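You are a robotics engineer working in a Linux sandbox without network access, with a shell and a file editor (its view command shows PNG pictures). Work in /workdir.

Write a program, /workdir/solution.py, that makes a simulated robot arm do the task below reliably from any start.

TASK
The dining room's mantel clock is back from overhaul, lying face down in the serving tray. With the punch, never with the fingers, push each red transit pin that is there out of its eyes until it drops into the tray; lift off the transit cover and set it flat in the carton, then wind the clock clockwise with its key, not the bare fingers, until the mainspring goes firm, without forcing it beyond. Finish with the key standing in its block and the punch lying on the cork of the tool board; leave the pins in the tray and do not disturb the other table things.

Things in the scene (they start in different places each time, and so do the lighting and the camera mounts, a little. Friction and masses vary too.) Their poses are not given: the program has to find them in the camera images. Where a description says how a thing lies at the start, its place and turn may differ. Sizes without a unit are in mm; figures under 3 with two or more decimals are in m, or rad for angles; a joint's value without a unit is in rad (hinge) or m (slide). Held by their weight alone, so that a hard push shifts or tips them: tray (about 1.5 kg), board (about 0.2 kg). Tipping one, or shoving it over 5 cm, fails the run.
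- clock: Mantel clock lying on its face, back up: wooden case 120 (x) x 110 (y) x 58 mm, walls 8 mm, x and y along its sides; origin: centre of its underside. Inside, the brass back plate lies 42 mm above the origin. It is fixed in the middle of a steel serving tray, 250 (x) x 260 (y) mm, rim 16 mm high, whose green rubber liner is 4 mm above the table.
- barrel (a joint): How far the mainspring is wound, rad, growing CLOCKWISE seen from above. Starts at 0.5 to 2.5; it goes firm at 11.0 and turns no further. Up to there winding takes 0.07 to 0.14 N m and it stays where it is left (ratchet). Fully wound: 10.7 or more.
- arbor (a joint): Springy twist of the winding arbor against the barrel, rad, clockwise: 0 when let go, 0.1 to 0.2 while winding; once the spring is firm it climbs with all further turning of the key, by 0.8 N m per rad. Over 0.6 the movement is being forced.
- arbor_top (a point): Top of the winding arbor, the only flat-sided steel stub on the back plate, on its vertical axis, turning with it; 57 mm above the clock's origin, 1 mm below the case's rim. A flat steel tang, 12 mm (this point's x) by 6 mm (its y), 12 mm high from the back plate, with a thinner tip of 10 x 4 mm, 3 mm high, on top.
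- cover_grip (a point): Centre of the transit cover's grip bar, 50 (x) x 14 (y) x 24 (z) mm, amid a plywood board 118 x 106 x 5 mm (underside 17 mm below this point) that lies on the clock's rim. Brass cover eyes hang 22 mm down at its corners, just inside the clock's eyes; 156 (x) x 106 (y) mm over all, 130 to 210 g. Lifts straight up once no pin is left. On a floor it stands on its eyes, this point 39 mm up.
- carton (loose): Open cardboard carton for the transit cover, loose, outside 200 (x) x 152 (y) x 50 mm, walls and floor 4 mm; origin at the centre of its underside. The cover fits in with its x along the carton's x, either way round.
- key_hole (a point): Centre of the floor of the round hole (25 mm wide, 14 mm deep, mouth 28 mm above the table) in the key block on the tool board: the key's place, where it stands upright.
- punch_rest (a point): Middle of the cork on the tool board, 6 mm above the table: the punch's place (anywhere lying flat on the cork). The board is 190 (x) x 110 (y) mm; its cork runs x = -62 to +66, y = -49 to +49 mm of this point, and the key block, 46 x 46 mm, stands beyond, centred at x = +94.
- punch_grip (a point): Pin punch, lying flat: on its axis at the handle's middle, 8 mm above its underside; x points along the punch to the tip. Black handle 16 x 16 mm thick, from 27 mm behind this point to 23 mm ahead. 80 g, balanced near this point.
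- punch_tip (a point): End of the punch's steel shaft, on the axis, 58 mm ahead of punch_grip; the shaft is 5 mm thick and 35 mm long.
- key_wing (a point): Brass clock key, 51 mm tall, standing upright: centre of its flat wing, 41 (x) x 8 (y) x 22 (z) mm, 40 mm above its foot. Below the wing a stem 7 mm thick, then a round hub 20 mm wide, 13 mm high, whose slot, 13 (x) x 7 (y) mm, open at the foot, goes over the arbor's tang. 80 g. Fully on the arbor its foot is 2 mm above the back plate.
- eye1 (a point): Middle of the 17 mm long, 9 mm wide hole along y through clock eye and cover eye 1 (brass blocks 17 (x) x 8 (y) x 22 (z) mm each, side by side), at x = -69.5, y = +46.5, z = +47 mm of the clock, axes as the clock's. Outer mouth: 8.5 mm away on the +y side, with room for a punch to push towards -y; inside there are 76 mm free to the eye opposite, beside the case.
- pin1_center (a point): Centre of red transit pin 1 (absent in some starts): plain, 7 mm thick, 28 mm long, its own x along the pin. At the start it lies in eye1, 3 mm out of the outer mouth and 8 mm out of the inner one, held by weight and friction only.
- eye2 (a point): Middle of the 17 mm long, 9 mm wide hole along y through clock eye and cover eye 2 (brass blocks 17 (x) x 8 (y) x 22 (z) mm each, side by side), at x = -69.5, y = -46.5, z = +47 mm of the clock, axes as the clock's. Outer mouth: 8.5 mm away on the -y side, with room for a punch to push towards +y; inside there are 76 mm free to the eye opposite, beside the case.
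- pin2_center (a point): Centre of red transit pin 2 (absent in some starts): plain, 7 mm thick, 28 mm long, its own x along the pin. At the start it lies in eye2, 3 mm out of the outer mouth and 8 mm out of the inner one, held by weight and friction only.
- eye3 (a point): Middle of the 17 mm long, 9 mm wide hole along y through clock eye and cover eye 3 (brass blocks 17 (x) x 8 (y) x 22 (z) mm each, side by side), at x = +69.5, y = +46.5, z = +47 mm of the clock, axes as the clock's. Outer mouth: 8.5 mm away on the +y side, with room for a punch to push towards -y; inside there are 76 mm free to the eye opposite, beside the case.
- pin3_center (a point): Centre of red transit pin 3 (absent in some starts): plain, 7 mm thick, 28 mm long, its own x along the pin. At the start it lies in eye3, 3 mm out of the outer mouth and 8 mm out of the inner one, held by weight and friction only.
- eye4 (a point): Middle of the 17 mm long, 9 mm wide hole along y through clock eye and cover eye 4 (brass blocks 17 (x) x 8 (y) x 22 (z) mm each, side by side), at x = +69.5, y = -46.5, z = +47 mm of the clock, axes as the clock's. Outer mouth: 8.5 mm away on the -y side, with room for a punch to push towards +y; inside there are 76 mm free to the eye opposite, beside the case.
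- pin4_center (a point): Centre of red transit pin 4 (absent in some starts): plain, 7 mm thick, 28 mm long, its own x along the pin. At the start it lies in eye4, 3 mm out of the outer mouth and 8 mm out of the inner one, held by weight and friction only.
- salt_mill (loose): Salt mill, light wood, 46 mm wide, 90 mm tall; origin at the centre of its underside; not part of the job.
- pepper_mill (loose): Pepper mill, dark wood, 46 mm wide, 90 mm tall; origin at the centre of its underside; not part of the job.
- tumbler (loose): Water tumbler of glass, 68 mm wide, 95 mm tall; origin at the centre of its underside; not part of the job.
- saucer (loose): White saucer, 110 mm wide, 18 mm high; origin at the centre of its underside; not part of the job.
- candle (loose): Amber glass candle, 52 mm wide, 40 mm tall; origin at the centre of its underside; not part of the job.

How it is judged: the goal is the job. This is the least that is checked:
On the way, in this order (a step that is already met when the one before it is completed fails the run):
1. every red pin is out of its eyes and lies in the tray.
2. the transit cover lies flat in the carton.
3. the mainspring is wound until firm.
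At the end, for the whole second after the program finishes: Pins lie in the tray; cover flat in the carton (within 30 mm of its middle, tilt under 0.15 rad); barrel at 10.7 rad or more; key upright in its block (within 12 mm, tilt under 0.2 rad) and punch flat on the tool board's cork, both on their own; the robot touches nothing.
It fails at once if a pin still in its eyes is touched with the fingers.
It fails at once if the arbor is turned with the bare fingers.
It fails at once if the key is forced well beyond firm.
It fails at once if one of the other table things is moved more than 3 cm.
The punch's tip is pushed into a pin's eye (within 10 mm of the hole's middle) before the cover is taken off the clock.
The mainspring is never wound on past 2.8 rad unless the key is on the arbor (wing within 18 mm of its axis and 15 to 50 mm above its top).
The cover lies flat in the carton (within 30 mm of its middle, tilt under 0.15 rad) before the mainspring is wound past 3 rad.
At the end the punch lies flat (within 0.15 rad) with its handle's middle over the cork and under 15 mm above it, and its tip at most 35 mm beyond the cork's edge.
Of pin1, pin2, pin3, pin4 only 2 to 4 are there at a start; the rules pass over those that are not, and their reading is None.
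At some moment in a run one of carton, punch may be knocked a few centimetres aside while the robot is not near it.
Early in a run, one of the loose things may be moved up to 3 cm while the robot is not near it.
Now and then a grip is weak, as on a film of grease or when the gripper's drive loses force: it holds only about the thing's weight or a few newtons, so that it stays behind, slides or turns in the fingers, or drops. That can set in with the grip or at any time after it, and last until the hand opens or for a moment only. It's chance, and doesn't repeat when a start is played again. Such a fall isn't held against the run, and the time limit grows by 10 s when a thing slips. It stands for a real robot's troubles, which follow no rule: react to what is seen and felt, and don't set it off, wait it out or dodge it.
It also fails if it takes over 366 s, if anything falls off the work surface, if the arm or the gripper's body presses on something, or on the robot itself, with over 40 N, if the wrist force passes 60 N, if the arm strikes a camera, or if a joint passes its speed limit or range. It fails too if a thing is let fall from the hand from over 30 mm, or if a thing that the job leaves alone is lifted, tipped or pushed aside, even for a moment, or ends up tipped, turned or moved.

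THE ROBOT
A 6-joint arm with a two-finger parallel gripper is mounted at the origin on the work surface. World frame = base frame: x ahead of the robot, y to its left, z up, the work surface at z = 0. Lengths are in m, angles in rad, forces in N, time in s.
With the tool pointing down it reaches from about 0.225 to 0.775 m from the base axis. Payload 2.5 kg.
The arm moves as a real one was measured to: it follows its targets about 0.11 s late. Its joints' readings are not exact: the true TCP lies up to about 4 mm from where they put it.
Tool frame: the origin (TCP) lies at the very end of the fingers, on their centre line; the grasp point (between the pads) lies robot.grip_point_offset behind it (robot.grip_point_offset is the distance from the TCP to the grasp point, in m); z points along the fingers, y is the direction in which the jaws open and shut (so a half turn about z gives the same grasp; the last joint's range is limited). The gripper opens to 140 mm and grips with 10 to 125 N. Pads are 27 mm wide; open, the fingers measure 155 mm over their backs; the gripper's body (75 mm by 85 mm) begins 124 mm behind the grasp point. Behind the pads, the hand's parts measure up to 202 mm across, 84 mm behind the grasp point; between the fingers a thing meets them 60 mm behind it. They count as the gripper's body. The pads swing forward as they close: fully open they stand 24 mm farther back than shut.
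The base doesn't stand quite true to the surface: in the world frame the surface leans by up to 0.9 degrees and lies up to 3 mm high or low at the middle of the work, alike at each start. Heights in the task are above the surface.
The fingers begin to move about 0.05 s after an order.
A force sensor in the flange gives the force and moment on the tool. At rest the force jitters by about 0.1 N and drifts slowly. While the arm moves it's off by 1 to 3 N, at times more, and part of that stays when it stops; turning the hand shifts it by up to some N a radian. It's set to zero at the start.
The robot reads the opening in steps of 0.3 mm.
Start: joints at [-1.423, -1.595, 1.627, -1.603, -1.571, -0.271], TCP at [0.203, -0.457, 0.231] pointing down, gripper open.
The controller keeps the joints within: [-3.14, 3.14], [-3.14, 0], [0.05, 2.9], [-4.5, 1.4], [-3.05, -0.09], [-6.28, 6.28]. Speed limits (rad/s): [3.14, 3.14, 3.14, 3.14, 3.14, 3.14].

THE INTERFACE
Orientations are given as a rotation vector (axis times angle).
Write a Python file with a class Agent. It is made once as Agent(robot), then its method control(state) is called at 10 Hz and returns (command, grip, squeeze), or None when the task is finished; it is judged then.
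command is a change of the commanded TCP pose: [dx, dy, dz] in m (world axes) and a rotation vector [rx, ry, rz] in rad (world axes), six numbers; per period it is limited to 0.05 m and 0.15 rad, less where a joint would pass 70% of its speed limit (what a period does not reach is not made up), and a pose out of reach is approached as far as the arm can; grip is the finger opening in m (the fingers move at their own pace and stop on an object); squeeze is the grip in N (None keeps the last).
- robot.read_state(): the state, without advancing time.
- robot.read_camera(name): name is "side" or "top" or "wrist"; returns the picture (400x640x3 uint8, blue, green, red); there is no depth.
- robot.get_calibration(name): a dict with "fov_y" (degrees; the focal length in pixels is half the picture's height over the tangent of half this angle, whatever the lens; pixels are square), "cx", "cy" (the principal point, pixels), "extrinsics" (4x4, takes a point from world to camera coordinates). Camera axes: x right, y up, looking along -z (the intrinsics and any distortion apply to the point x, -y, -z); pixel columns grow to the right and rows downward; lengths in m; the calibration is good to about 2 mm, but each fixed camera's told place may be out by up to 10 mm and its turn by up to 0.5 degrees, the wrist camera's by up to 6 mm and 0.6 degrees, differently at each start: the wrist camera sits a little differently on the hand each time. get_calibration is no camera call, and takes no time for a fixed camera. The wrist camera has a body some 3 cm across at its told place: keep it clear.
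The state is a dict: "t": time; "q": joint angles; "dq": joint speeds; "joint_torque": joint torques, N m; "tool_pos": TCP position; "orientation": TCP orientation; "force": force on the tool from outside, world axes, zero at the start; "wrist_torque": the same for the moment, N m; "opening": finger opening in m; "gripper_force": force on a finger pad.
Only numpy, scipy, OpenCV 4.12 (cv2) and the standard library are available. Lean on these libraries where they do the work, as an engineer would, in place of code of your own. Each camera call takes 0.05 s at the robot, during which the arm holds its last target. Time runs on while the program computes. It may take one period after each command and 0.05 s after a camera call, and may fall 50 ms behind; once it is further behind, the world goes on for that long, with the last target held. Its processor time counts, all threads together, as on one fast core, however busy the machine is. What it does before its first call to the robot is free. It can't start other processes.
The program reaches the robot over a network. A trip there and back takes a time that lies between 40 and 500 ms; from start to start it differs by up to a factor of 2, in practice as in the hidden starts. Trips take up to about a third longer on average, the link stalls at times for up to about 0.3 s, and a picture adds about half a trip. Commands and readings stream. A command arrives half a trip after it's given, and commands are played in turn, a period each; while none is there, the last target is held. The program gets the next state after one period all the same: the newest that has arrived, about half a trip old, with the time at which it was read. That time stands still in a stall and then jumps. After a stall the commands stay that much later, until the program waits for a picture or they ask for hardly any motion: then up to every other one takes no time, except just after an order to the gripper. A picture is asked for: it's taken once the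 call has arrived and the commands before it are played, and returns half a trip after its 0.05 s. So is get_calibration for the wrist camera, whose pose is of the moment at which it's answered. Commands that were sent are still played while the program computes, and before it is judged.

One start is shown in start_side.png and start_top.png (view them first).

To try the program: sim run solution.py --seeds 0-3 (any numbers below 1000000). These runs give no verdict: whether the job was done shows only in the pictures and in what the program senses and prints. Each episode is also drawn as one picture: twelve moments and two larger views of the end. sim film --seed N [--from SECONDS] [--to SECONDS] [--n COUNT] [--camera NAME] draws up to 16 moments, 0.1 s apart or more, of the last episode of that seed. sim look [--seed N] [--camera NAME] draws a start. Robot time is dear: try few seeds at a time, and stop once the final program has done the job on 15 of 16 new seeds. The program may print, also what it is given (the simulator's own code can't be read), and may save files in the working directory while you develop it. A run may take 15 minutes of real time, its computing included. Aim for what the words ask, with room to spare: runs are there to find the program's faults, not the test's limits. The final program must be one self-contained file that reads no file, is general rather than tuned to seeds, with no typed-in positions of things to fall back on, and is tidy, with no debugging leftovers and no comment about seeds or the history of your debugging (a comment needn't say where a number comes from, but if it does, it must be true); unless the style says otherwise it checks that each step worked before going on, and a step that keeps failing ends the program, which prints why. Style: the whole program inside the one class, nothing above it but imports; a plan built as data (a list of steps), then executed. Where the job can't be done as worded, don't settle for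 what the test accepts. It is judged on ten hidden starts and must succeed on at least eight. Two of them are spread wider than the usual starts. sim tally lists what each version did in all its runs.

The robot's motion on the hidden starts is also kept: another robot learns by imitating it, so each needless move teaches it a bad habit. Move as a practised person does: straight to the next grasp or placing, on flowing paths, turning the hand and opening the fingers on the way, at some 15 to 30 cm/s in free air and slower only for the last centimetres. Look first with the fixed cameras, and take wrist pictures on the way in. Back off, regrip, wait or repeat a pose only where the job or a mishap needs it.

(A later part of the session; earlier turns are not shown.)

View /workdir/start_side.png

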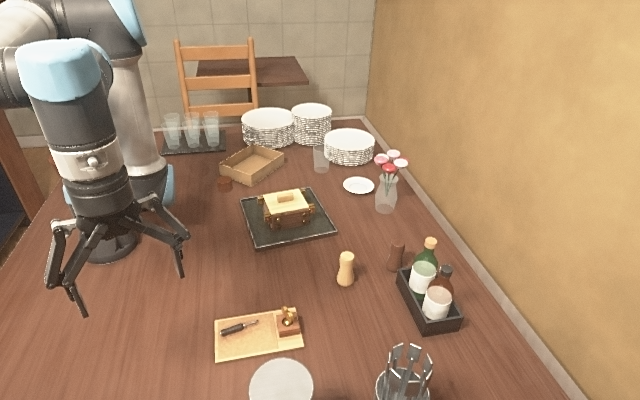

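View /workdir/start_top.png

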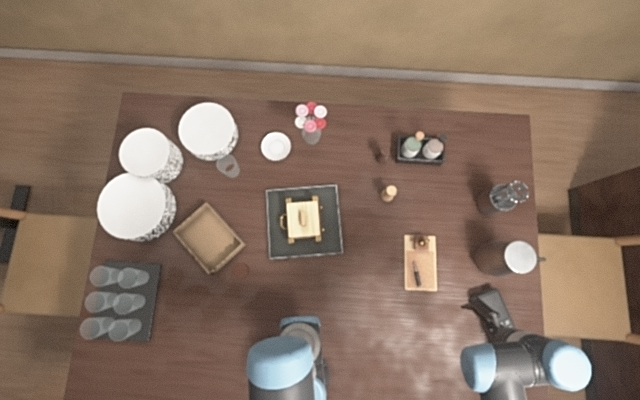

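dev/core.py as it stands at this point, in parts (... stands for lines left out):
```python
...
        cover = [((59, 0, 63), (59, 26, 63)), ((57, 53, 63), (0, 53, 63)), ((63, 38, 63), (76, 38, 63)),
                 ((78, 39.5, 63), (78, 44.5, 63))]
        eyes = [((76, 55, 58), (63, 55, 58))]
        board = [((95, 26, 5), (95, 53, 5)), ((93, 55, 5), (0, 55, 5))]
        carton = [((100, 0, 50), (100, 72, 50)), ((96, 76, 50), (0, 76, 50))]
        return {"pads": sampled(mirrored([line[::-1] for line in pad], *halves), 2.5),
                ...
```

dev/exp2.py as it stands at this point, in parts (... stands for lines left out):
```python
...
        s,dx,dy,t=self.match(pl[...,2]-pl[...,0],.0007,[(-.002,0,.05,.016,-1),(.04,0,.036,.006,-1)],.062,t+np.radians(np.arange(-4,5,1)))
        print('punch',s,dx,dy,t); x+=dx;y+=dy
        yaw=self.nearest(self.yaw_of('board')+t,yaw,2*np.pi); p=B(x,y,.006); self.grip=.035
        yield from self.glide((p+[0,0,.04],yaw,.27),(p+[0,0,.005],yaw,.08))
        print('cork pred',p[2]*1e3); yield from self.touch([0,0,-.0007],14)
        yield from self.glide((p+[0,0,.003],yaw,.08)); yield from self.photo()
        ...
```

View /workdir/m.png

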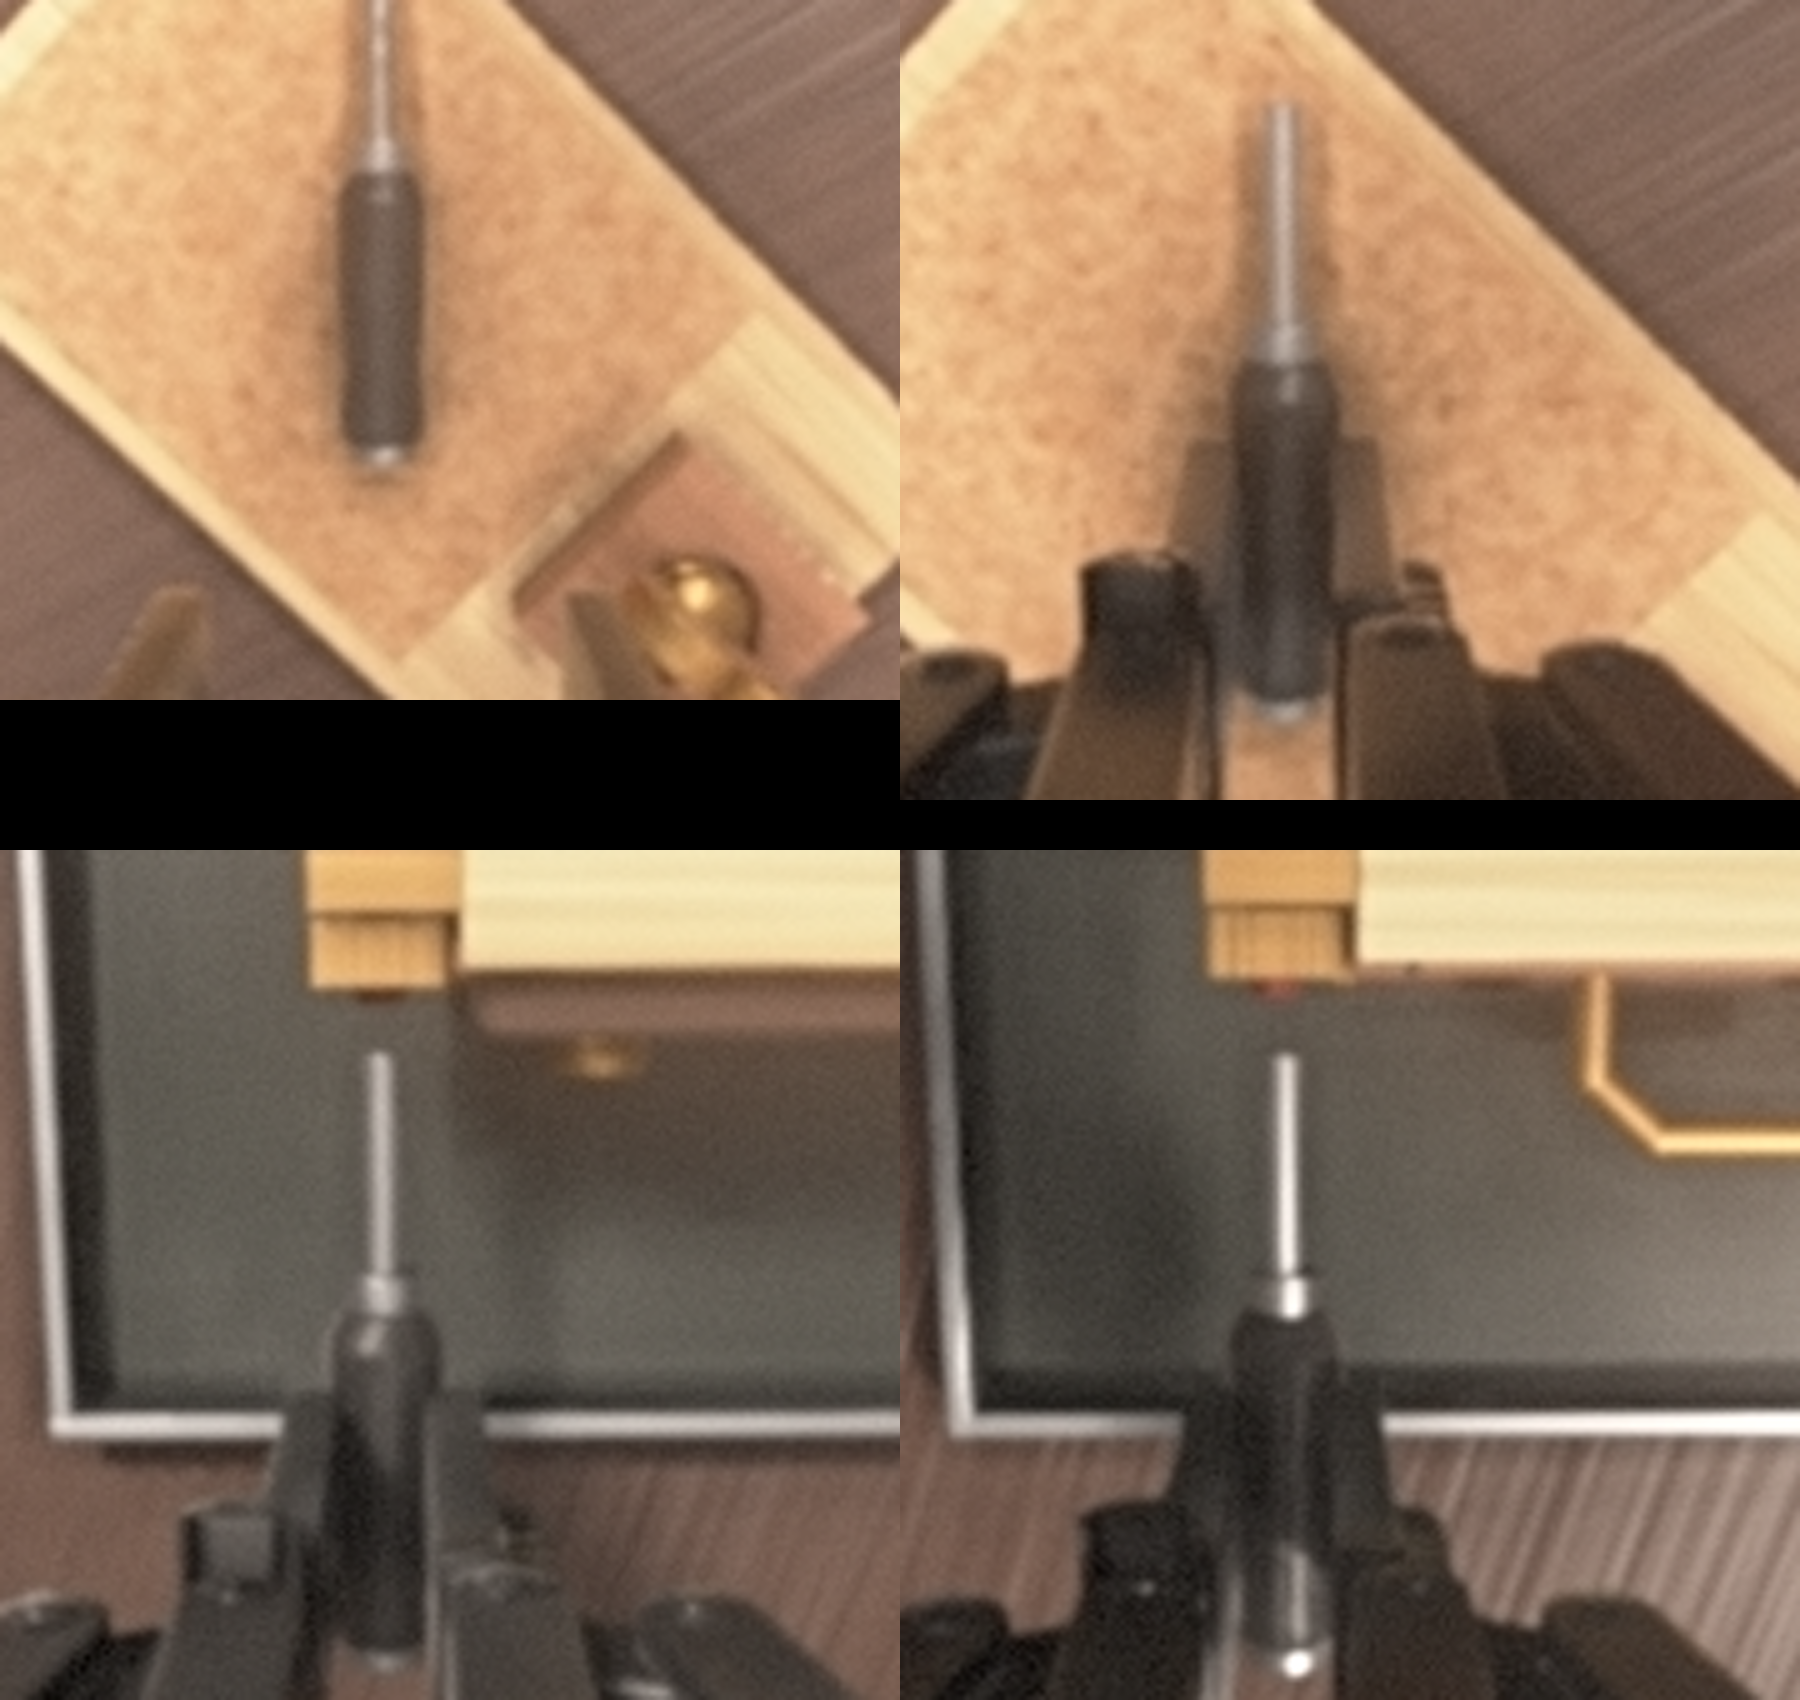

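```bash
cd /workdir; python3 - <<'E'
s=open('dev/core.py').read()
s=s.replace("77.6, -64","77.1, -64").replace("77.3, -26","76.8, -26").replace("76.1, -24","75.6, -24").replace("72.5, -24","72, -24").replace("71.3","70.8").replace("71.2","70.7").replace("(12.5,","(12.7,").replace("-13.3","-13.0")
s=s.replace("[((95, 26, 5), (95, 53, 5)), ((93, 55, 5), (0, 55, 5))]","[((95, 26, 6), (95, 53, 6)), ((93, 55, 6), (0, 55, 6))]")
open('dev/core.py','w').write(s)
e=open('dev/exp2.py').read()
e=e[:e.index("        yield from self.glide((p+[0,0,.04],yaw,.27)")]
e+='''        yield from self.glide((p+[0,0,.03],yaw,.27),(p+[0,0,.002],yaw,.08))
        self.grip=0;self.squeeze=60; self.tag='gp'; yield from self.hold(7); print(self.state['opening'],self.state['gripper_force'])
        tipz=self.apply(self.body('board'),(x+.05*np.cos(t),y+.05*np.sin(t),.014-.0009))[2]-self.target[2]
        a=self.nearest(self.yaw_of('clock')+np.pi/2,yaw,2*np.pi)
        yield from self.glide((p+[0,0,.11],yaw,.2),(C(0,-.11,.11),a,.27)); yield from self.photo(); self.rep('clock',self.locate('clock',.03))
        def red():
            im=cv2.GaussianBlur(self.picture.astype('f4'),(0,0),1); r=(im[...,2]-im[...,1])/(im[...,2]+im[...,1]+10); o={}
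            for sy in(-1,1):
                for sx in (-1,1):
                    o[sx,sy]=round(float(self.sample(r,self.project(self.world_view(),C(sx*.0695,sy*.034,.049))[None,None])[0,0]),2)
            print(o); return o
        last=-1
        for (sx,sy),v in red().items():
            if v<.15: continue
            a=self.nearest(self.yaw_of('clock')-sy*np.pi/2,self.target[3]+1,2*np.pi)
            P=lambda d,z=.047:C(sx*.0695,sy*(.055+.058-d),z)-[0,0,tipz]
            if sy!=last: yield from self.glide((self.target[:3]+[0,0,.07],self.target[3],.27),(P(-.012,.12),a,.27),(P(-.012),a,.2))
            elif self.target[2]>.08: yield from self.glide((P(-.012,.09),a,.27),(P(-.012),a,.2))
            else: yield from self.glide((P(-.012),a,.2))
            last=sy
            yield from self.photo(); self.rep('clock',self.locate('clock'))
            self.tag='push'; yield from self.glide((P(-.006),a,.03),(P(.022),a,.03)); self.tag=''
            yield from self.photo(); red()
            yield from self.glide((P(-.015),a,.08))
        a=self.nearest(self.yaw_of('clock'),self.target[3]+.1)
        yield from self.glide((self.target[:3]+[0,0,.07],self.target[3],.27),(C(0,0,.12)-.074*np.array([np.cos(a),np.sin(a),0]),a,.27)); yield from self.photo(); self.rep('clock',self.locate('clock')); red()
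        d=np.array([np.cos(a),np.sin(a),0]); p=B(-.022,0,.003)-d*.012+[0,0,.006]
        yield from self.glide((p+[0,0,.11],a,.27),(p+[0,0,.02],a,.27),(p,a,.06)); self.grip=.04; self.tag='rel'; yield from self.hold(5)
        g=C(0,0,.066)
        yield from self.glide((p+[0,0,.11],a,.27),(g+[0,0,.05],a,.27),(g+[0,0,.025],a,.2),(g,a,.08)); self.grip=0; self.squeeze=20; self.tag='gc'; yield from self.hold(7);print(self.state['opening'],self.state['gripper_force'])
        K=lambda *p:self.apply(self.body('carton'),p); b=self.nearest(self.yaw_of('carton'),a); self.tag='lift'
        yield from self.glide((g+[0,0,.03],a,.06),(g+[0,0,.075],a,.2),(K(0,0,.14),b,.27),(K(0,0,.10),b,.2)); yield from self.photo()
        def vis(px):
            cov=self.project(self.hand_view(),[(.062,.056,.003),(.062,-.056,.003)])
            return self.in_sight(px)&~((px[:,1]>cov[0,1])&(px[:,0]<cov[0,0])&(px[:,0]>cov[1,0]))
        self.rep('carton',self.locate('carton',.03,vis)); b=self.nearest(self.yaw_of('carton'),b); self.tag='down'
        yield from self.glide((K(0,0,.085),b,.15),(K(0,0,.05),b,.15),(K(0,0,.035),b,.04)); self.grip=.04; yield from self.hold(5); self.tag=''
        a=self.nearest(self.yaw_of('clock')-np.pi/2,b); d=np.array([np.cos(a),np.sin(a),0])
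        yield from self.glide((K(0,0,.13),b,.27)); yield from self.photo()
        yield from self.glide((C(0,0,.10)-d*.07,a,.27)); yield from self.photo()
        yield from self.glide((C(0,0,.075)-d*.07,a,.27)); yield from self.photo()
        self.grip=.06
        yield from self.glide((C(0,0,.13)-d*.07,a,.27),(B(.072,0,.12)-d*.07,a,.27),(B(.072,0,.09)-d*.07,a,.27)); yield from self.photo(); self.rep('board',self.locate('board'))
        yield from self.glide((B(.072,0,.08)-d*.035,a,.27)); yield from self.photo(); self.rep('board',self.locate('board'))
'''
open('dev/exp3.py','w').write(e)
E
cat dev/core.py dev/logmix.py dev/exp3.py > dev/run.py; sim run dev/run.py --seeds 4-7 | grep -v '^    \(clock\|board\|carton\) \['
```

```text
seed 4: ran (44.98 s, 0.24 s of it while the program computed)
  peaks (forces smoothed over 0.04 s; joint_speed as a share of its limit): {'wrist_N': 8.64, 'joint_speed': 0.49}
  printed:
    pads 1.0
    board True 1.0 t 2.6 mount [ 2.5 -0.5  4.1] [ 0.19 -0.1  -0.32  0.14  0.13] [ 424.4 -278.8   -2.7 -161.8] lag [-0.01 -0.    0.01]
    punch 0.48215022683143616 -0.03 0.036000000000000004 0.05235987755982989
    board True 1.0 t 3.7 mount [ 2.5 -0.5  4.1] [ 0.2  -0.12 -0.32  0.24  0.19] [ 424.7 -278.7   -2.9 -161.8] lag [-0.01 -0.02  0.02]
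    punch 0.45155322551727295 0.0007 0.0 0.0349065850398866
    0.012543 61.07276201248169
    clock True 1.0 t 8.0 mount [ 2.5 -0.5  4.1] [ 0.19 -0.12 -0.33  0.27  0.18] [ 635.    29.8    3.6 -285.6] lag [-0.09  0.01 -0.11]
    {(-1, -1): 0.29, (1, -1): 0.27, (-1, 1): 0.04, (1, 1): 0.29}
    clock True 1.0 t 9.2 mount [ 2.5 -0.5  4.1] [ 0.21 -0.16 -0.34  0.36  0.19] [ 635.1   30.1    3.4 -287.8] lag [-0.1   0.04 -0.05]
    {(-1, -1): 0.05, (1, -1): 0.24, (-1, 1): 0.06, (1, 1): 0.26}
    clock True 1.0 t 13.5 mount [ 2.6 -0.6  4.1] [ 0.2  -0.12 -0.44  0.36  0.24] [ 635.7   29.5    3.1 -289.7] lag [-0.13  0.03 -0.15]
    {(-1, -1): 0.04, (1, -1): 0.05, (-1, 1): 0.04, (1, 1): 0.32}
    clock True 0.92 t 20.0 mount [ 2.4 -0.6  4.2] [ 0.18 -0.19 -0.4   0.38  0.24] [ 635.6   30.     3.4 -289.2] lag [-0.1  -0.   -0.11]
    {(-1, -1): 0.03, (1, -1): 0.08, (-1, 1): 0.05, (1, 1): 0.05}
    clock True 0.97 t 25.1 mount [ 2.2 -0.6  4.2] [ 0.19 -0.39 -0.4   0.36  0.18] [ 635.3   29.9    4.  -288.5] lag [ 0.    0.02 -0.04]
    {(-1, -1): 0.05, (1, -1): 0.06, (-1, 1): 0.04, (1, 1): 0.05}
    0.0 0.0
    carton True 0.99 t 34.3 mount [ 2.2 -0.6  4.2] [ 0.18 -0.4  -0.4   0.32  0.23] [516.  299.    0.5  80.9] lag [ 56.21 134.72   0.18]
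    board True 0.75 t 42.7 mount [ 2.2 -0.6  4.3] [ 0.02 -0.48 -0.45  0.05  0.31] [ 425.7 -278.8   -1.9 -164.9] lag [-121.25  483.76    2.12]
    board True 0.81 t 43.6 mount [ 2.2 -0.5  4.3] [-0.05 -0.47 -0.47 -0.29  0.39] [ 425.8 -278.7   -2.  -165.9] lag [-121.26  483.73    2.09]
    /workdir/data/r_5567472398.pkl
seed 5: stopped at 39.37 s: the force at the wrist passed 60 N (39.37 s, 0.12 s of it while the program computed)
  peaks (forces smoothed over 0.04 s; joint_speed as a share of its limit): {'wrist_N': 61.86, 'joint_speed': 0.5}
  printed:
    pads 1.0
    board True 1.0 t 3.0 mount [5.6 1.2 1.9] [-0.07 -0.05  0.19  0.11  0.09] [ 556.6 -195.    -1.9 -286.1] lag [-0.05 -0.   -0.01]
    punch 0.662896454334259 -0.027 0.0 6.230825429619756
    board True 1.0 t 4.0 mount [5.6 1.2 1.8] [ 0.01 -0.02  0.21  0.16  0.17] [ 556.3 -195.6   -2.1 -287. ] lag [-0.04  0.01  0.02]
    punch 0.6553680300712585 0.0 0.0007 6.213372137099813
    0.012543 61.38647675514221
    clock True 0.98 t 8.3 mount [5.6 1.2 1.8] [ 0.02 -0.04  0.22  0.07  0.19] [ 530.3   81.6    4.1 -145. ] lag [-0.05  0.01 -0.07]
    {(-1, -1): 0.3, (1, -1): 0.29, (-1, 1): 0.29, (1, 1): 0.28}
    clock True 0.98 t 9.7 mount [5.6 1.2 1.8] [ 0.02 -0.04  0.22  0.06  0.15] [ 530.4   81.6    4.4 -147. ] lag [-0.06  0.03 -0.05]
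    {(-1, -1): 0.04, (1, -1): 0.27, (-1, 1): 0.3, (1, 1): 0.23}
    clock True 1.0 t 13.9 mount [5.6 1.2 1.9] [ 0.   -0.03  0.17  0.09  0.09] [ 531.1   81.3    4.1 -148.2] lag [-0.14  0.03 -0.12]
    {(-1, -1): 0.05, (1, -1): 0.04, (-1, 1): 0.24, (1, 1): 0.31}
    clock True 0.96 t 20.4 mount [5.5 1.2 1.9] [-0.1  -0.05  0.12  0.1   0.27] [ 531.    81.7    4.  -148.7] lag [-0.09 -0.02 -0.05]
    {(-1, -1): 0.04, (1, -1): 0.05, (-1, 1): 0.05, (1, 1): 0.27}
    clock True 0.99 t 24.8 mount [5.5 1.1 1.9] [-0.08 -0.03  0.1   0.01  0.25] [ 531.5   81.4    3.8 -149.3] lag [-0.14 -0.02 -0.14]
    {(-1, -1): 0.07, (1, -1): 0.05, (-1, 1): 0.07, (1, 1): 0.04}
    clock True 0.95 t 29.8 mount [5.4 1.1 1.9] [-0.04 -0.31  0.09  0.04  0.2 ] [ 531.    81.6    4.6 -148.9] lag [-0.    0.02 -0.03]
    {(-1, -1): 0.04, (1, -1): 0.04, (-1, 1): 0.03, (1, 1): 0.02}
    0.0 0.0
    carton True 1.0 t 38.4 mount [5.4 1.1 1.9] [-0.05 -0.3   0.09  0.03  0.21] [  361.    358.      1.7 -1226. ] lag [ 26.83 112.85   0.11]
seed 6: stopped at 36.92 s: the force at the wrist passed 60 N (36.92 s, 0.32 s of it while the program computed)
  peaks (forces smoothed over 0.04 s; joint_speed as a share of its limit): {'wrist_N': 61.16, 'joint_speed': 0.51}
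  printed:
    pads 1.0
    board True 1.0 t 2.6 mount [ 0.7  1.1 -4.4] [ 0.12 -0.11 -0.19  0.05  0.14] [ 420.1 -307.4   -2.6  -28.2] lag [-0.02  0.01  0.02]
    punch 0.5817179679870605 -0.042 -0.0135 1.0471975511965976
    board True 1.0 t 4.5 mount [ 0.5  1.  -4.5] [ 0.39 -0.36 -0.15  0.11 -0.03] [ 420.5 -308.3   -1.9  -28.6] lag [ 0.    0.01 -0.  ]
    punch 0.564375102519989 0.0 0.0007 1.0297442586766543
    0.012543 60.803353786468506
    clock True 1.0 t 8.9 mount [ 0.5  1.  -4.5] [ 0.4  -0.36 -0.15  0.03 -0.02] [554.6  72.8   4.6 -84. ] lag [-0.07  0.02 -0.09]
    {(-1, -1): 0.03, (1, -1): 0.26, (-1, 1): 0.29, (1, 1): 0.31}
    clock True 0.95 t 10.3 mount [ 0.5  0.9 -4.5] [ 0.29 -0.27 -0.3   0.11 -0.01] [554.9  72.2   4.2 -87.8] lag [-0.08  0.03 -0.09]
    {(-1, -1): 0.03, (1, -1): 0.05, (-1, 1): 0.23, (1, 1): 0.32}
    clock True 1.0 t 17.0 mount [ 0.4  1.  -4.5] [ 0.2  -0.28 -0.31  0.15  0.32] [554.3  72.6   3.9 -86.9] lag [-0.08 -0.01 -0.06]
    {(-1, -1): 0.03, (1, -1): 0.06, (-1, 1): 0.06, (1, 1): 0.28}
    clock True 0.95 t 21.6 mount [ 0.4  1.  -4.5] [ 0.14 -0.29 -0.35  0.18  0.4 ] [554.4  72.2   4.  -87.7] lag [-0.1  -0.01 -0.13]
    {(-1, -1): 0.04, (1, -1): 0.04, (-1, 1): 0.06, (1, 1): 0.04}
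    clock True 0.99 t 26.8 mount [ 0.4  0.9 -4.5] [ 0.17 -0.36 -0.4   0.24  0.37] [553.9  72.9   4.1 -87.5] lag [ 0.71  7.3  -0.04]
    {(-1, -1): 0.04, (1, -1): 0.03, (-1, 1): 0.04, (1, 1): 0.03}
    0.0 0.0
    carton False 0.06 t 36.5 mount [ 0.4  0.9 -4.5] [ 0.17 -0.36 -0.4   0.24  0.37] [ 372.   392.     0.  -802.9] lag [ 50.47 211.95   3.83]
seed 7: stopped at 38.82 s: the force at the wrist passed 60 N (38.82 s, 0.27 s of it while the program computed)
  peaks (forces smoothed over 0.04 s; joint_speed as a share of its limit): {'wrist_N': 72.69, 'joint_speed': 0.52}
  printed:
    pads 1.0
    board True 1.0 t 2.7 mount [ 0.5 -1.6 -2. ] [ 0.19 -0.   -0.36  0.04  0.12] [ 474.6 -389.4   -3.2   12.9] lag [-0.01  0.01 -0.01]
    punch 0.7586753964424133 -0.021 0.0105 4.241150082346221
    board True 1.0 t 5.2 mount [ 0.3 -1.6 -2. ] [ 0.06 -0.2  -0.39  0.17  0.06] [ 475.2 -389.1   -3.1    9.7] lag [-0.01  0.01 -0.  ]
    punch 0.7342227697372437 -0.0014 -0.0014 4.258603374866164
    0.012204 61.5848708152771
    clock True 1.0 t 10.4 mount [ 0.3 -1.6 -2. ] [ 0.06 -0.21 -0.39  0.06  0.07] [ 592.5   -8.5    3.5 -195.5] lag [-0.06  0.02 -0.09]
    {(-1, -1): 0.31, (1, -1): 0.02, (-1, 1): 0.26, (1, 1): 0.22}
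    clock True 0.95 t 11.9 mount [ 0.3 -1.6 -2. ] [-0.05 -0.18 -0.48  0.14  0.09] [ 591.9   -8.4    2.9 -194.8] lag [-0.06  0.03 -0.06]
    {(-1, -1): 0.02, (1, -1): 0.04, (-1, 1): 0.26, (1, 1): 0.18}
    clock True 0.91 t 18.6 mount [ 0.3 -1.7 -2. ] [-0.21 -0.15 -0.6   0.16  0.38] [ 592.    -8.6    2.5 -194.4] lag [-0.09 -0.   -0.07]
    {(-1, -1): 0.03, (1, -1): 0.06, (-1, 1): 0.03, (1, 1): 0.22}
    clock True 1.0 t 23.1 mount [ 0.3 -1.7 -2. ] [-0.25 -0.14 -0.62  0.16  0.44] [ 592.3   -8.7    2.4 -194.5] lag [-0.11 -0.   -0.14]
    {(-1, -1): 0.09, (1, -1): 0.03, (-1, 1): 0.07, (1, 1): 0.02}
    clock True 0.93 t 28.3 mount [ 0.2 -1.7 -2. ] [-0.24 -0.25 -0.66  0.2   0.41] [ 591.6   -8.3    2.8 -194.1] lag [-0.02  0.02 -0.04]
    {(-1, -1): 0.02, (1, -1): 0.02, (-1, 1): 0.04, (1, 1): 0.02}
    0.012882 21.498320996761322
    carton False 0.43 t 37.9 mount [ 0.2 -1.7 -2. ] [-0.24 -0.25 -0.66  0.2   0.41] [ 396.   264.     0.  -244.3] lag [-0.11 -0.04 -0.09]
seed 4 drawn, picture: /workdir/pics/film_27_4.png
seed 5 drawn, picture: /workdir/pics/film_27_5.png
seed 6 drawn, picture: /workdir/pics/film_27_6.png
seed 7 drawn, picture: /workdir/pics/film_27_7.png
4 run
```

View /workdir/pics/film_27_7.png

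```bash
cd /workdir; cat > dev/tr.py <<'E'
import pickle,sys,numpy as np
np.set_printoptions(precision=2,suppress=True,linewidth=200)
log,tr=pickle.load(open(sys.argv[1],'rb'))[:2]
a,b=float(sys.argv[2]),float(sys.argv[3]); k=int(sys.argv[4]) if len(sys.argv)>4 else 1
for s,c,g,tag in tr[::k]:
    if a<=s['t']<=b: print('%.2f'%s['t'],tag,(s['tool_pos']*1e3).round(1),'cmd',(c[:3]*1e3).round(1),'%.2f q6 %.2f'%(c[3],s['q'][5]),'F',s['force'].round(1),'Tz %.3f'%s['wrist_torque'][2],'g %.0f op %.1f gf %.1f'%(g*1e3,s['opening']*1e3,s['gripper_force']))
E
python3 dev/tr.py data/r_5567472398.pkl 4 13; python3 dev/tr.py data/r_5567472398.pkl 24 34 6
```

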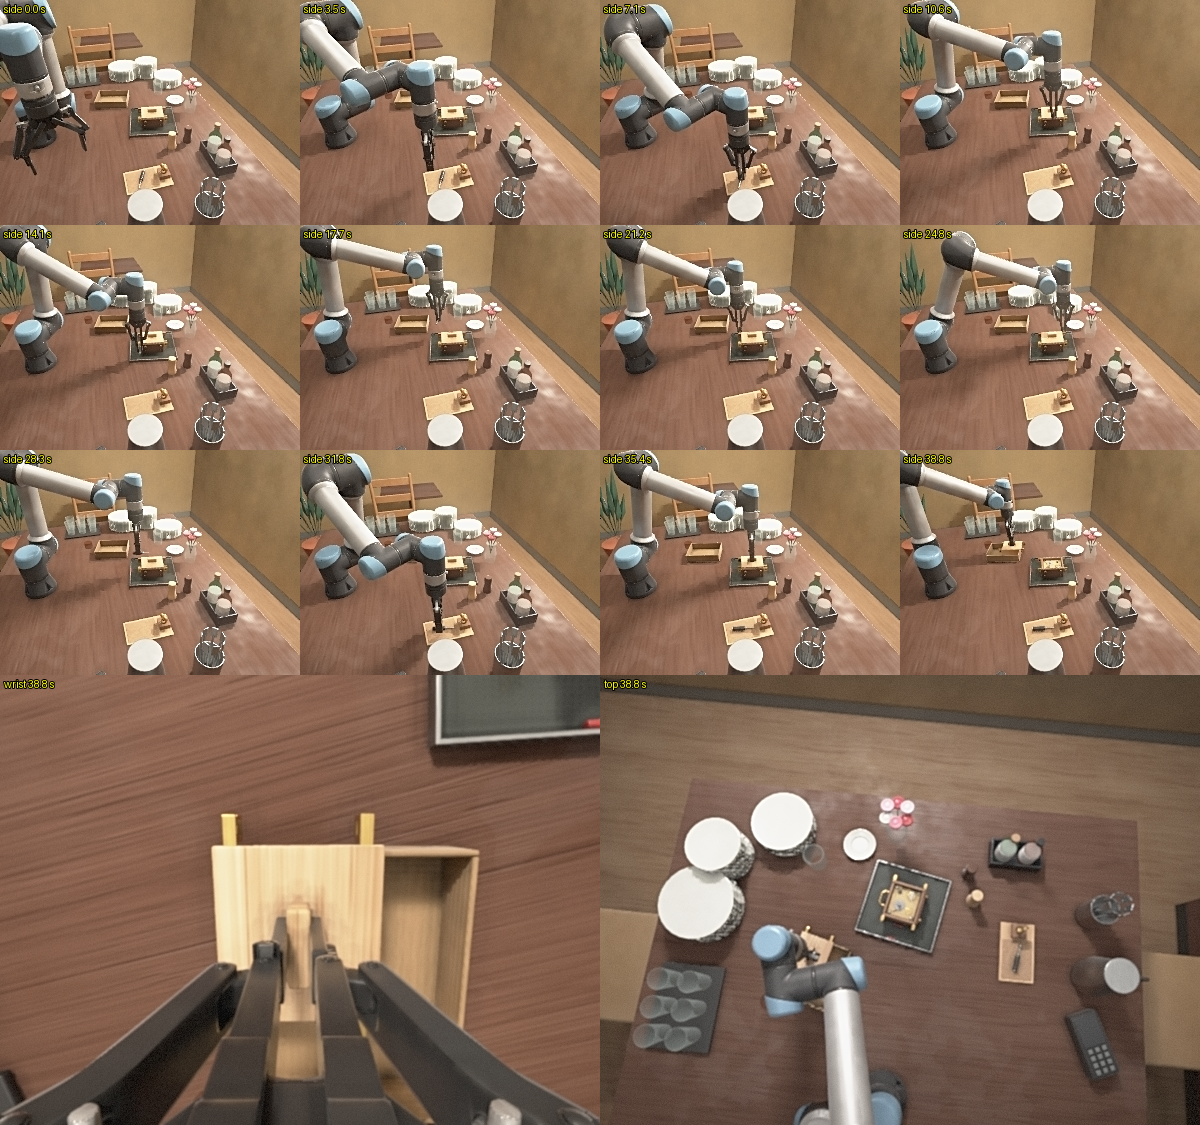

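```text
4.22  [ 364.6 -233.9   73.8] cmd [ 400.4 -238.4   22.2] -0.13 q6 -0.76 F [ 3.5 -1.1  0.4] Tz 0.037 g 35 op 34.9 gf 0.0
4.32  [ 365.6 -234.2   72.9] cmd [ 401.6 -238.5   14.4] -0.13 q6 -0.76 F [ 1.7 -1.3  1.1] Tz 0.038 g 35 op 34.9 gf 0.0
4.42  [ 372.6 -235.3   65.3] cmd [ 401.6 -238.5    9.4] -0.13 q6 -0.75 F [ 2.2 -0.5  1.6] Tz 0.018 g 35 op 34.9 gf 0.0
4.52  [ 382.9 -236.5   52.3] cmd [ 401.6 -238.5    6.4] -0.13 q6 -0.73 F [ 2.5 -0.2  0.1] Tz 0.018 g 35 op 34.9 gf 0.0
4.62  [ 392.3 -237.5   38.4] cmd [ 401.6 -238.5    5.3] -0.13 q6 -0.72 F [ 3.6 -0.6 -0.6] Tz 0.020 g 35 op 34.9 gf 0.0
4.72  [ 398.3 -238.1   26.4] cmd [ 401.6 -238.5    5.3] -0.13 q6 -0.71 F [ 3.7 -0.9 -0.9] Tz 0.023 g 35 op 34.9 gf 0.0
4.82 gp [ 400.8 -238.3   17.4] cmd [ 401.6 -238.5    5.3] -0.13 q6 -0.70 F [ 3.7 -1.3  0.8] Tz 0.024 g 0 op 34.9 gf 0.0
4.92 gp [ 401.4 -238.4   11.3] cmd [ 401.6 -238.5    5.3] -0.13 q6 -0.70 F [3.8 0.1 0. ] Tz 0.018 g 0 op 34.9 gf 0.0
5.03 gp [ 401.5 -238.5    7.4] cmd [ 401.6 -238.5    5.3] -0.13 q6 -0.70 F [ 2.9  0.1 -0.5] Tz 0.015 g 0 op 34.9 gf 0.0
5.12 gp [ 401.5 -238.5    5.8] cmd [ 401.6 -238.5    5.3] -0.13 q6 -0.70 F [ 2.9 -0.4 -0.6] Tz 0.016 g 0 op 32.5 gf 0.0
5.22 gp [ 401.8 -238.8    5.7] cmd [ 401.6 -238.5    5.3] -0.13 q6 -0.70 F [2.2 0.8 7.7] Tz 0.030 g 0 op 12.5 gf 61.1
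5.32 gp [ 401.8 -238.8    5.7] cmd [ 401.6 -238.5    5.3] -0.13 q6 -0.70 F [1.6 0.5 8.2] Tz 0.024 g 0 op 12.5 gf 61.1
5.42 gp [ 401.8 -238.8    5.7] cmd [ 401.6 -238.5    5.3] -0.13 q6 -0.70 F [2.  0.9 8. ] Tz 0.023 g 0 op 12.5 gf 61.1
5.53 gp [ 401.8 -238.8    5.7] cmd [ 401.6 -238.5    7.8] -0.13 q6 -0.70 F [1.7 0.6 7.9] Tz 0.019 g 0 op 12.5 gf 61.1
5.62 gp [ 401.8 -238.8    5.7] cmd [ 401.6 -238.5   15.3] -0.13 q6 -0.70 F [1.8 0.7 7.9] Tz 0.026 g 0 op 12.5 gf 61.1
5.72 gp [ 401.8 -238.8    5.7] cmd [ 401.6 -238.5   27.8] -0.13 q6 -0.70 F [1.8 0.5 7.9] Tz 0.022 g 0 op 12.5 gf 61.1
5.82 gp [ 401.8 -238.7    5.8] cmd [ 401.6 -238.5   45.3] -0.13 q6 -0.70 F [ 3.4 -1.3  1. ] Tz 0.017 g 0 op 12.5 gf 60.4
5.92 gp [ 401.4 -238.4    7.3] cmd [ 401.6 -238.5   65.3] -0.13 q6 -0.70 F [ 2.6 -0.8 -1.8] Tz 0.018 g 0 op 12.5 gf 60.3
6.02 gp [ 401.4 -238.3   13.1] cmd [ 403.1 -237.3   83.8] -0.12 q6 -0.70 F [ 3.4 -0.4 -1.7] Tz 0.021 g 0 op 12.5 gf 60.3
6.12 gp [ 401.4 -238.4   23.8] cmd [ 408.5 -233.    98.3] -0.08 q6 -0.70 F [ 2.5 -0.9 -2.8] Tz 0.019 g 0 op 12.5 gf 60.3
6.22 gp [ 401.5 -238.5   41. ] cmd [ 418.8 -224.6  107.8] -0.00 q6 -0.70 F [ 3.7 -0.1 -1. ] Tz 0.022 g 0 op 12.5 gf 60.3
6.32 gp [ 401.7 -238.6   58.3] cmd [ 434.1 -212.3  112.4] 0.10 q6 -0.70 F [ 1.8 -1.8 -0.6] Tz 0.025 g 0 op 12.5 gf 60.3
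6.42 gp [ 403.3 -237.5   78.5] cmd [ 452.8 -197.1  113.4] 0.24 q6 -0.71 F [ 2.  -1.1 -1.8] Tz 0.010 g 0 op 12.5 gf 60.3
6.52 gp [ 407.3 -234.3   92.8] cmd [ 472.5 -181.2  113.4] 0.38 q6 -0.72 F [ 2.3 -0.8  0.2] Tz 0.013 g 0 op 12.5 gf 60.3
6.62 gp [ 416.  -227.3  104. ] cmd [ 492.1 -165.3  113.5] 0.52 q6 -0.76 F [ 2.1 -1.5 -0.2] Tz 0.048 g 0 op 12.5 gf 60.3
6.72 gp [ 429.5 -216.5  110.4] cmd [ 511.8 -149.4  113.5] 0.66 q6 -0.82 F [ 2.4 -0.7 -0.6] Tz 0.022 g 0 op 12.5 gf 60.3
6.82 gp [ 446.7 -202.5  112.9] cmd [ 531.5 -133.4  113.5] 0.80 q6 -0.90 F [ 3.5  0.4 -1.7] Tz 0.037 g 0 op 12.5 gf 60.3
6.92 gp [ 465.8 -187.   113.4] cmd [ 551.2 -117.5  113.6] 0.94 q6 -0.98 F [4.1 0.6 0.3] Tz 0.044 g 0 op 12.5 gf 60.3
7.03 gp [ 487.  -169.8  113.5] cmd [ 569.7 -102.5  113.6] 1.07 q6 -1.08 F [ 4.2  0.3 -0.2] Tz 0.038 g 0 op 12.5 gf 60.3
7.12 gp [ 505.1 -155.2  113.6] cmd [584.7 -90.5 113.6] 1.18 q6 -1.16 F [ 4.9 -0.5 -2.4] Tz 0.057 g 0 op 12.5 gf 60.3
7.22 gp [ 524.8 -139.3  113.6] cmd [594.7 -82.4 113.6] 1.25 q6 -1.26 F [ 4.7 -0.9 -1.1] Tz 0.055 g 0 op 12.5 gf 60.3
7.32 gp [ 544.4 -123.4  113.6] cmd [599.7 -78.3 113.7] 1.28 q6 -1.35 F [6.5 0.1 0.8] Tz 0.061 g 0 op 12.5 gf 60.3
7.42 gp [ 564.6 -107.   113.6] cmd [601.  -77.2 113.7] 1.29 q6 -1.45 F [ 5.6  1.9 -0.8] Tz 0.064 g 0 op 12.5 gf 60.3
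7.52 gp [579.  -95.2 113.6] cmd [601.  -77.2 113.7] 1.29 q6 -1.53 F [ 4.5  1.2 -0.6] Tz 0.058 g 0 op 12.5 gf 60.3
7.62 gp [591.4 -85.  113.5] cmd [597.9 -76.9 112.5] 1.29 q6 -1.59 F [ 6.5  2.1 -0.6] Tz 0.081 g 0 op 12.5 gf 60.3
8.07 gp [601.  -77.2 113.6] cmd [588.4 -76.  109. ] 1.29 q6 -1.64 F [ 5.8  1.9 -1.2] Tz 0.071 g 0 op 12.5 gf 60.3
8.17 gp [600.8 -77.2 113.5] cmd [573.7 -74.7 102.7] 1.29 q6 -1.64 F [ 6.3  1.6 -1. ] Tz 0.076 g 0 op 12.5 gf 60.3
8.27 gp [598.4 -77.  112.6] cmd [556.7 -73.1  92.3] 1.29 q6 -1.64 F [ 6.8  2.4 -0.1] Tz 0.070 g 0 op 12.5 gf 60.3
8.37 gp [591.4 -76.3 109.9] cmd [542.9 -71.8  78.6] 1.29 q6 -1.65 F [ 6.3  2.2 -0.6] Tz 0.071 g 0 op 12.5 gf 60.3
8.47 gp [578.3 -75.2 104.4] cmd [535.4 -71.   65. ] 1.29 q6 -1.65 F [5.6 1.9 0.2] Tz 0.061 g 0 op 12.5 gf 60.3
8.57 gp [564.  -73.9  96.4] cmd [533.3 -70.8  54.3] 1.29 q6 -1.66 F [ 4.   1.4 -0.8] Tz 0.063 g 0 op 12.5 gf 60.3
8.67 gp [549.4 -72.4  84.2] cmd [533.2 -70.7  47.6] 1.29 q6 -1.66 F [ 5.6  2.  -0.6] Tz 0.071 g 0 op 12.5 gf 60.3
8.77 gp [539.4 -71.4  70.9] cmd [533.2 -70.7  45.5] 1.29 q6 -1.67 F [ 5.3  2.3 -0.9] Tz 0.073 g 0 op 12.5 gf 60.3
8.87 gp [534.6 -70.9  59.1] cmd [533.2 -70.7  45.5] 1.29 q6 -1.67 F [ 4.9  1.7 -0.9] Tz 0.074 g 0 op 12.5 gf 60.3
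8.97 push [533.3 -70.7  50.3] cmd [533.3 -70.4  45.5] 1.29 q6 -1.67 F [ 5.9  1.5 -1.5] Tz 0.061 g 0 op 12.5 gf 60.3
9.32 push [533.2 -70.7  45.4] cmd [533.6 -69.3  45.4] 1.29 q6 -1.67 F [5.3 1.7 0.1] Tz 0.069 g 0 op 12.5 gf 60.3
9.43 push [533.2 -70.7  45.4] cmd [534.1 -67.5  45.4] 1.29 q6 -1.67 F [5.5 1.8 0.2] Tz 0.069 g 0 op 12.5 gf 60.3
9.53 push [533.3 -70.4  45.4] cmd [534.8 -64.9  45.3] 1.29 q6 -1.67 F [5.6 1.2 0.1] Tz 0.070 g 0 op 12.5 gf 60.3
9.62 push [533.5 -69.6  45.4] cmd [535.6 -62.   45.2] 1.29 q6 -1.67 F [5.6 1.1 0.2] Tz 0.055 g 0 op 12.5 gf 60.3
9.73 push [533.9 -67.8  45.3] cmd [536.4 -59.2  45.2] 1.29 q6 -1.66 F [ 5.3  0.8 -0.6] Tz 0.055 g 0 op 12.5 gf 60.3
9.82 push [534.5 -65.7  45.3] cmd [537.2 -56.3  45.2] 1.29 q6 -1.66 F [ 6.   0.4 -0.8] Tz 0.064 g 0 op 12.5 gf 60.3
9.93 push [535.2 -63.   45.2] cmd [538.1 -53.4  45.3] 1.29 q6 -1.65 F [ 5.5  1.5 -0.4] Tz 0.064 g 0 op 12.5 gf 60.3
10.03 push [536.  -60.2  45.2] cmd [538.9 -50.5  45.3] 1.29 q6 -1.65 F [ 4.6  1.1 -0.6] Tz 0.054 g 0 op 12.5 gf 60.3
10.12 push [536.8 -57.5  45.2] cmd [539.8 -47.7  45.3] 1.29 q6 -1.64 F [ 4.9  1.4 -0.6] Tz 0.058 g 0 op 12.5 gf 60.3
10.23 push [537.7 -54.4  45.2] cmd [540.7 -44.8  45.3] 1.29 q6 -1.64 F [ 5.2  2.3 -0.8] Tz 0.063 g 0 op 12.5 gf 60.3
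10.32 push [538.5 -51.8  45.2] cmd [541.4 -42.1  45.3] 1.29 q6 -1.63 F [ 5.   1.  -1.1] Tz 0.071 g 0 op 12.5 gf 60.3
10.43 push [539.4 -48.6  45.2] cmd [542.1 -40.   45.3] 1.29 q6 -1.63 F [ 4.1  1.2 -0.5] Tz 0.051 g 0 op 12.5 gf 60.3
10.53 push [540.3 -45.8  45.2] cmd [542.5 -38.6  45.3] 1.29 q6 -1.62 F [ 4.6  1.3 -0.6] Tz 0.053 g 0 op 12.5 gf 60.3
10.62 push [541.  -43.3  45.2] cmd [542.7 -37.9  45.3] 1.29 q6 -1.61 F [ 5.   1.3 -0.8] Tz 0.064 g 0 op 12.5 gf 60.3
10.72 push [541.7 -40.9  45.3] cmd [542.7 -37.7  45.3] 1.29 q6 -1.61 F [ 4.5  1.3 -1.4] Tz 0.066 g 0 op 12.5 gf 60.3
10.82  [542.2 -39.2  45.3] cmd [542.7 -37.7  45.3] 1.29 q6 -1.61 F [ 5.   1.2 -1.2] Tz 0.051 g 0 op 12.5 gf 60.3
10.93  [542.5 -38.2  45.3] cmd [542.5 -38.7  45.3] 1.29 q6 -1.60 F [ 5.   1.9 -1. ] Tz 0.059 g 0 op 12.5 gf 60.3
11.29  [542.7 -37.7  45.3] cmd [541.6 -41.5  45.3] 1.29 q6 -1.60 F [ 5.   2.  -0.5] Tz 0.058 g 0 op 12.5 gf 60.3
11.39  [542.7 -37.8  45.3] cmd [540.2 -46.3  45.3] 1.29 q6 -1.60 F [ 4.9  2.  -0.8] Tz 0.051 g 0 op 12.5 gf 60.3
11.49  [542.4 -38.5  45.3] cmd [538.2 -53.   45.3] 1.29 q6 -1.61 F [ 5.5  2.2 -0.9] Tz 0.067 g 0 op 12.5 gf 60.3
11.59  [541.8 -40.7  45.3] cmd [536.  -60.4  45.2] 1.29 q6 -1.61 F [ 5.1  2.3 -0.8] Tz 0.070 g 0 op 12.5 gf 60.3
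11.68  [540.7 -44.4  45.2] cmd [534.3 -66.4  45.2] 1.29 q6 -1.62 F [ 5.9  2.3 -1. ] Tz 0.059 g 0 op 12.5 gf 60.3
11.78  [539.  -50.3  45.2] cmd [533.1 -70.4  45.2] 1.29 q6 -1.63 F [ 5.8  2.1 -0.9] Tz 0.066 g 0 op 12.5 gf 60.3
11.89  [536.8 -57.8  45.2] cmd [532.4 -72.6  45.2] 1.29 q6 -1.64 F [4.7 1.3 0.2] Tz 0.068 g 0 op 12.5 gf 60.3
11.99  [534.9 -64.1  45.1] cmd [532.2 -73.2  45.2] 1.29 q6 -1.66 F [ 5.7  1.4 -0.5] Tz 0.069 g 0 op 12.5 gf 60.3
12.08  [533.6 -68.5  45.1] cmd [534.7 -73.8  45.1] 1.29 q6 -1.66 F [ 6.1  1.3 -1.1] Tz 0.064 g 0 op 12.5 gf 60.3
12.19  [532.7 -71.6  45.1] cmd [541.9 -75.8  45.1] 1.29 q6 -1.67 F [ 5.5  2.3 -1. ] Tz 0.068 g 0 op 12.5 gf 60.3
12.29  [532.4 -72.9  45.1] cmd [554.  -79.1  45.1] 1.28 q6 -1.67 F [ 5.4  2.1 -1.5] Tz 0.074 g 0 op 12.5 gf 60.3
12.39  [534.1 -73.6  45.1] cmd [570.8 -83.7  45. ] 1.28 q6 -1.67 F [ 4.5  2.4 -0.1] Tz 0.070 g 0 op 12.5 gf 60.3
12.49  [539.9 -75.2  45.1] cmd [590.1 -89.   44.9] 1.28 q6 -1.67 F [ 4.   1.2 -1.2] Tz 0.069 g 0 op 12.5 gf 60.3
12.58  [549.3 -77.8  45.1] cmd [609.4 -94.2  44.8] 1.28 q6 -1.67 F [ 4.2  2.3 -1.2] Tz 0.058 g 0 op 12.5 gf 60.3
12.68  [564.  -81.9  45.1] cmd [628.6 -99.5  44.7] 1.28 q6 -1.67 F [ 6.   2.  -0.9] Tz 0.059 g 0 op 12.5 gf 60.3
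12.78  [582.1 -86.8  45.1] cmd [ 645.3 -104.    44.6] 1.28 q6 -1.66 F [ 5.3  1.4 -0.4] Tz 0.050 g 0 op 12.5 gf 60.3
12.88  [601.2 -92.   44.9] cmd [ 657.1 -107.2   44.5] 1.28 q6 -1.66 F [ 5.7  2.3 -1. ] Tz 0.060 g 0 op 12.5 gf 60.3
12.98  [620.3 -97.2  44.8] cmd [ 664.1 -109.1   44.5] 1.28 q6 -1.65 F [6.5 1.3 0.3] Tz 0.064 g 0 op 12.5 gf 60.3
24.20  [646.4  88.6 119.8] cmd [593.7  63.8 122.1] 5.74 q6 -5.33 F [ 1.7  0.3 -1.6] Tz 0.000 g 0 op 12.5 gf 60.2
24.81  [569.   52.  123.2] cmd [563.6  47.3 123.3] 5.99 q6 -6.10 F [ 2.1 -1.2 -0.3] Tz 0.018 g 0 op 12.5 gf 60.2
25.66  [544.2  10.9 122.5] cmd [501.4 -68.7 120.9] 5.99 q6 -6.22 F [ 2.4  0.1 -1.5] Tz 0.015 g 0 op 12.5 gf 60.2
26.26  [489.7 -70.5 119.6] cmd [ 424.8 -211.4  117.9] 5.99 q6 -6.28 F [ 2.3 -0.8 -0.9] Tz 0.015 g 0 op 12.5 gf 60.2
26.86  [ 452.4 -130.9  101. ] cmd [ 392.3 -272.    35.6] 5.99 q6 -6.28 F [ 1.4 -0.7  1.3] Tz 0.008 g 0 op 12.5 gf 60.2
27.46  [ 448.3 -137.2   12.6] cmd [ 392.3 -272.     6.7] 5.99 q6 -6.28 F [ 2.  -0.6 -0.7] Tz 0.024 g 0 op 12.5 gf 60.2
28.07 rel [ 448.5 -137.3    6.8] cmd [ 392.3 -272.    10.1] 5.99 q6 -6.28 F [ 2.2 -0.7  0.9] Tz 0.027 g 40 op 40.0 gf 0.0
28.66 rel [ 448.7 -137.2   51. ] cmd [ 410.6 -249.4  112.8] 5.99 q6 -6.28 F [ 1.7 -0.9  1.2] Tz 0.023 g 40 op 40.0 gf 0.0
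29.27 rel [509.5 -62.4 117.8] cmd [ 509.7 -126.5  118.3] 5.99 q6 -6.09 F [ 1.2 -2.4  0.3] Tz 0.024 g 40 op 40.0 gf 0.0
29.86 rel [609.8  62.  119.2] cmd [610.1  -1.9 118.2] 5.99 q6 -5.84 F [ 1.9 -1.2  1.5] Tz 0.018 g 40 op 40.0 gf 0.0
30.46 rel [688.8 160.6 100. ] cmd [635.5  29.5  73.4] 5.99 q6 -5.70 F [3.  0.6 0.2] Tz 0.019 g 40 op 40.0 gf 0.0
31.06 gc [691.7 164.2  70.2] cmd [635.5  29.5  70. ] 5.99 q6 -5.69 F [ 1.5 -0.3 -0.1] Tz 0.015 g 0 op 15.6 gf 0.0
31.67 lift [691.7 164.2  70.2] cmd [635.5  29.5  76.7] 5.99 q6 -5.69 F [ 1.7 -0.4 -0. ] Tz 0.009 g 0 op 0.0 gf 0.0
32.27 lift [691.7 164.2  93.4] cmd [630.5  39.3 131.7] 6.01 q6 -5.69 F [ 1.9 -0.4 -1.1] Tz 0.006 g 0 op 0.0 gf 0.0
32.86 lift [663.6 220.8 143.7] cmd [565.8 168.2 142.5] 6.17 q6 -5.68 F [ 0.8 -1.3 -0. ] Tz 0.037 g 0 op 0.0 gf 0.0
33.46 lift [591.1 365.  141.6] cmd [500.6 297.9 128.2] 6.34 q6 -5.64 F [ 2.6 -0.9  0.1] Tz 0.042 g 0 op 0.0 gf 0.0
```

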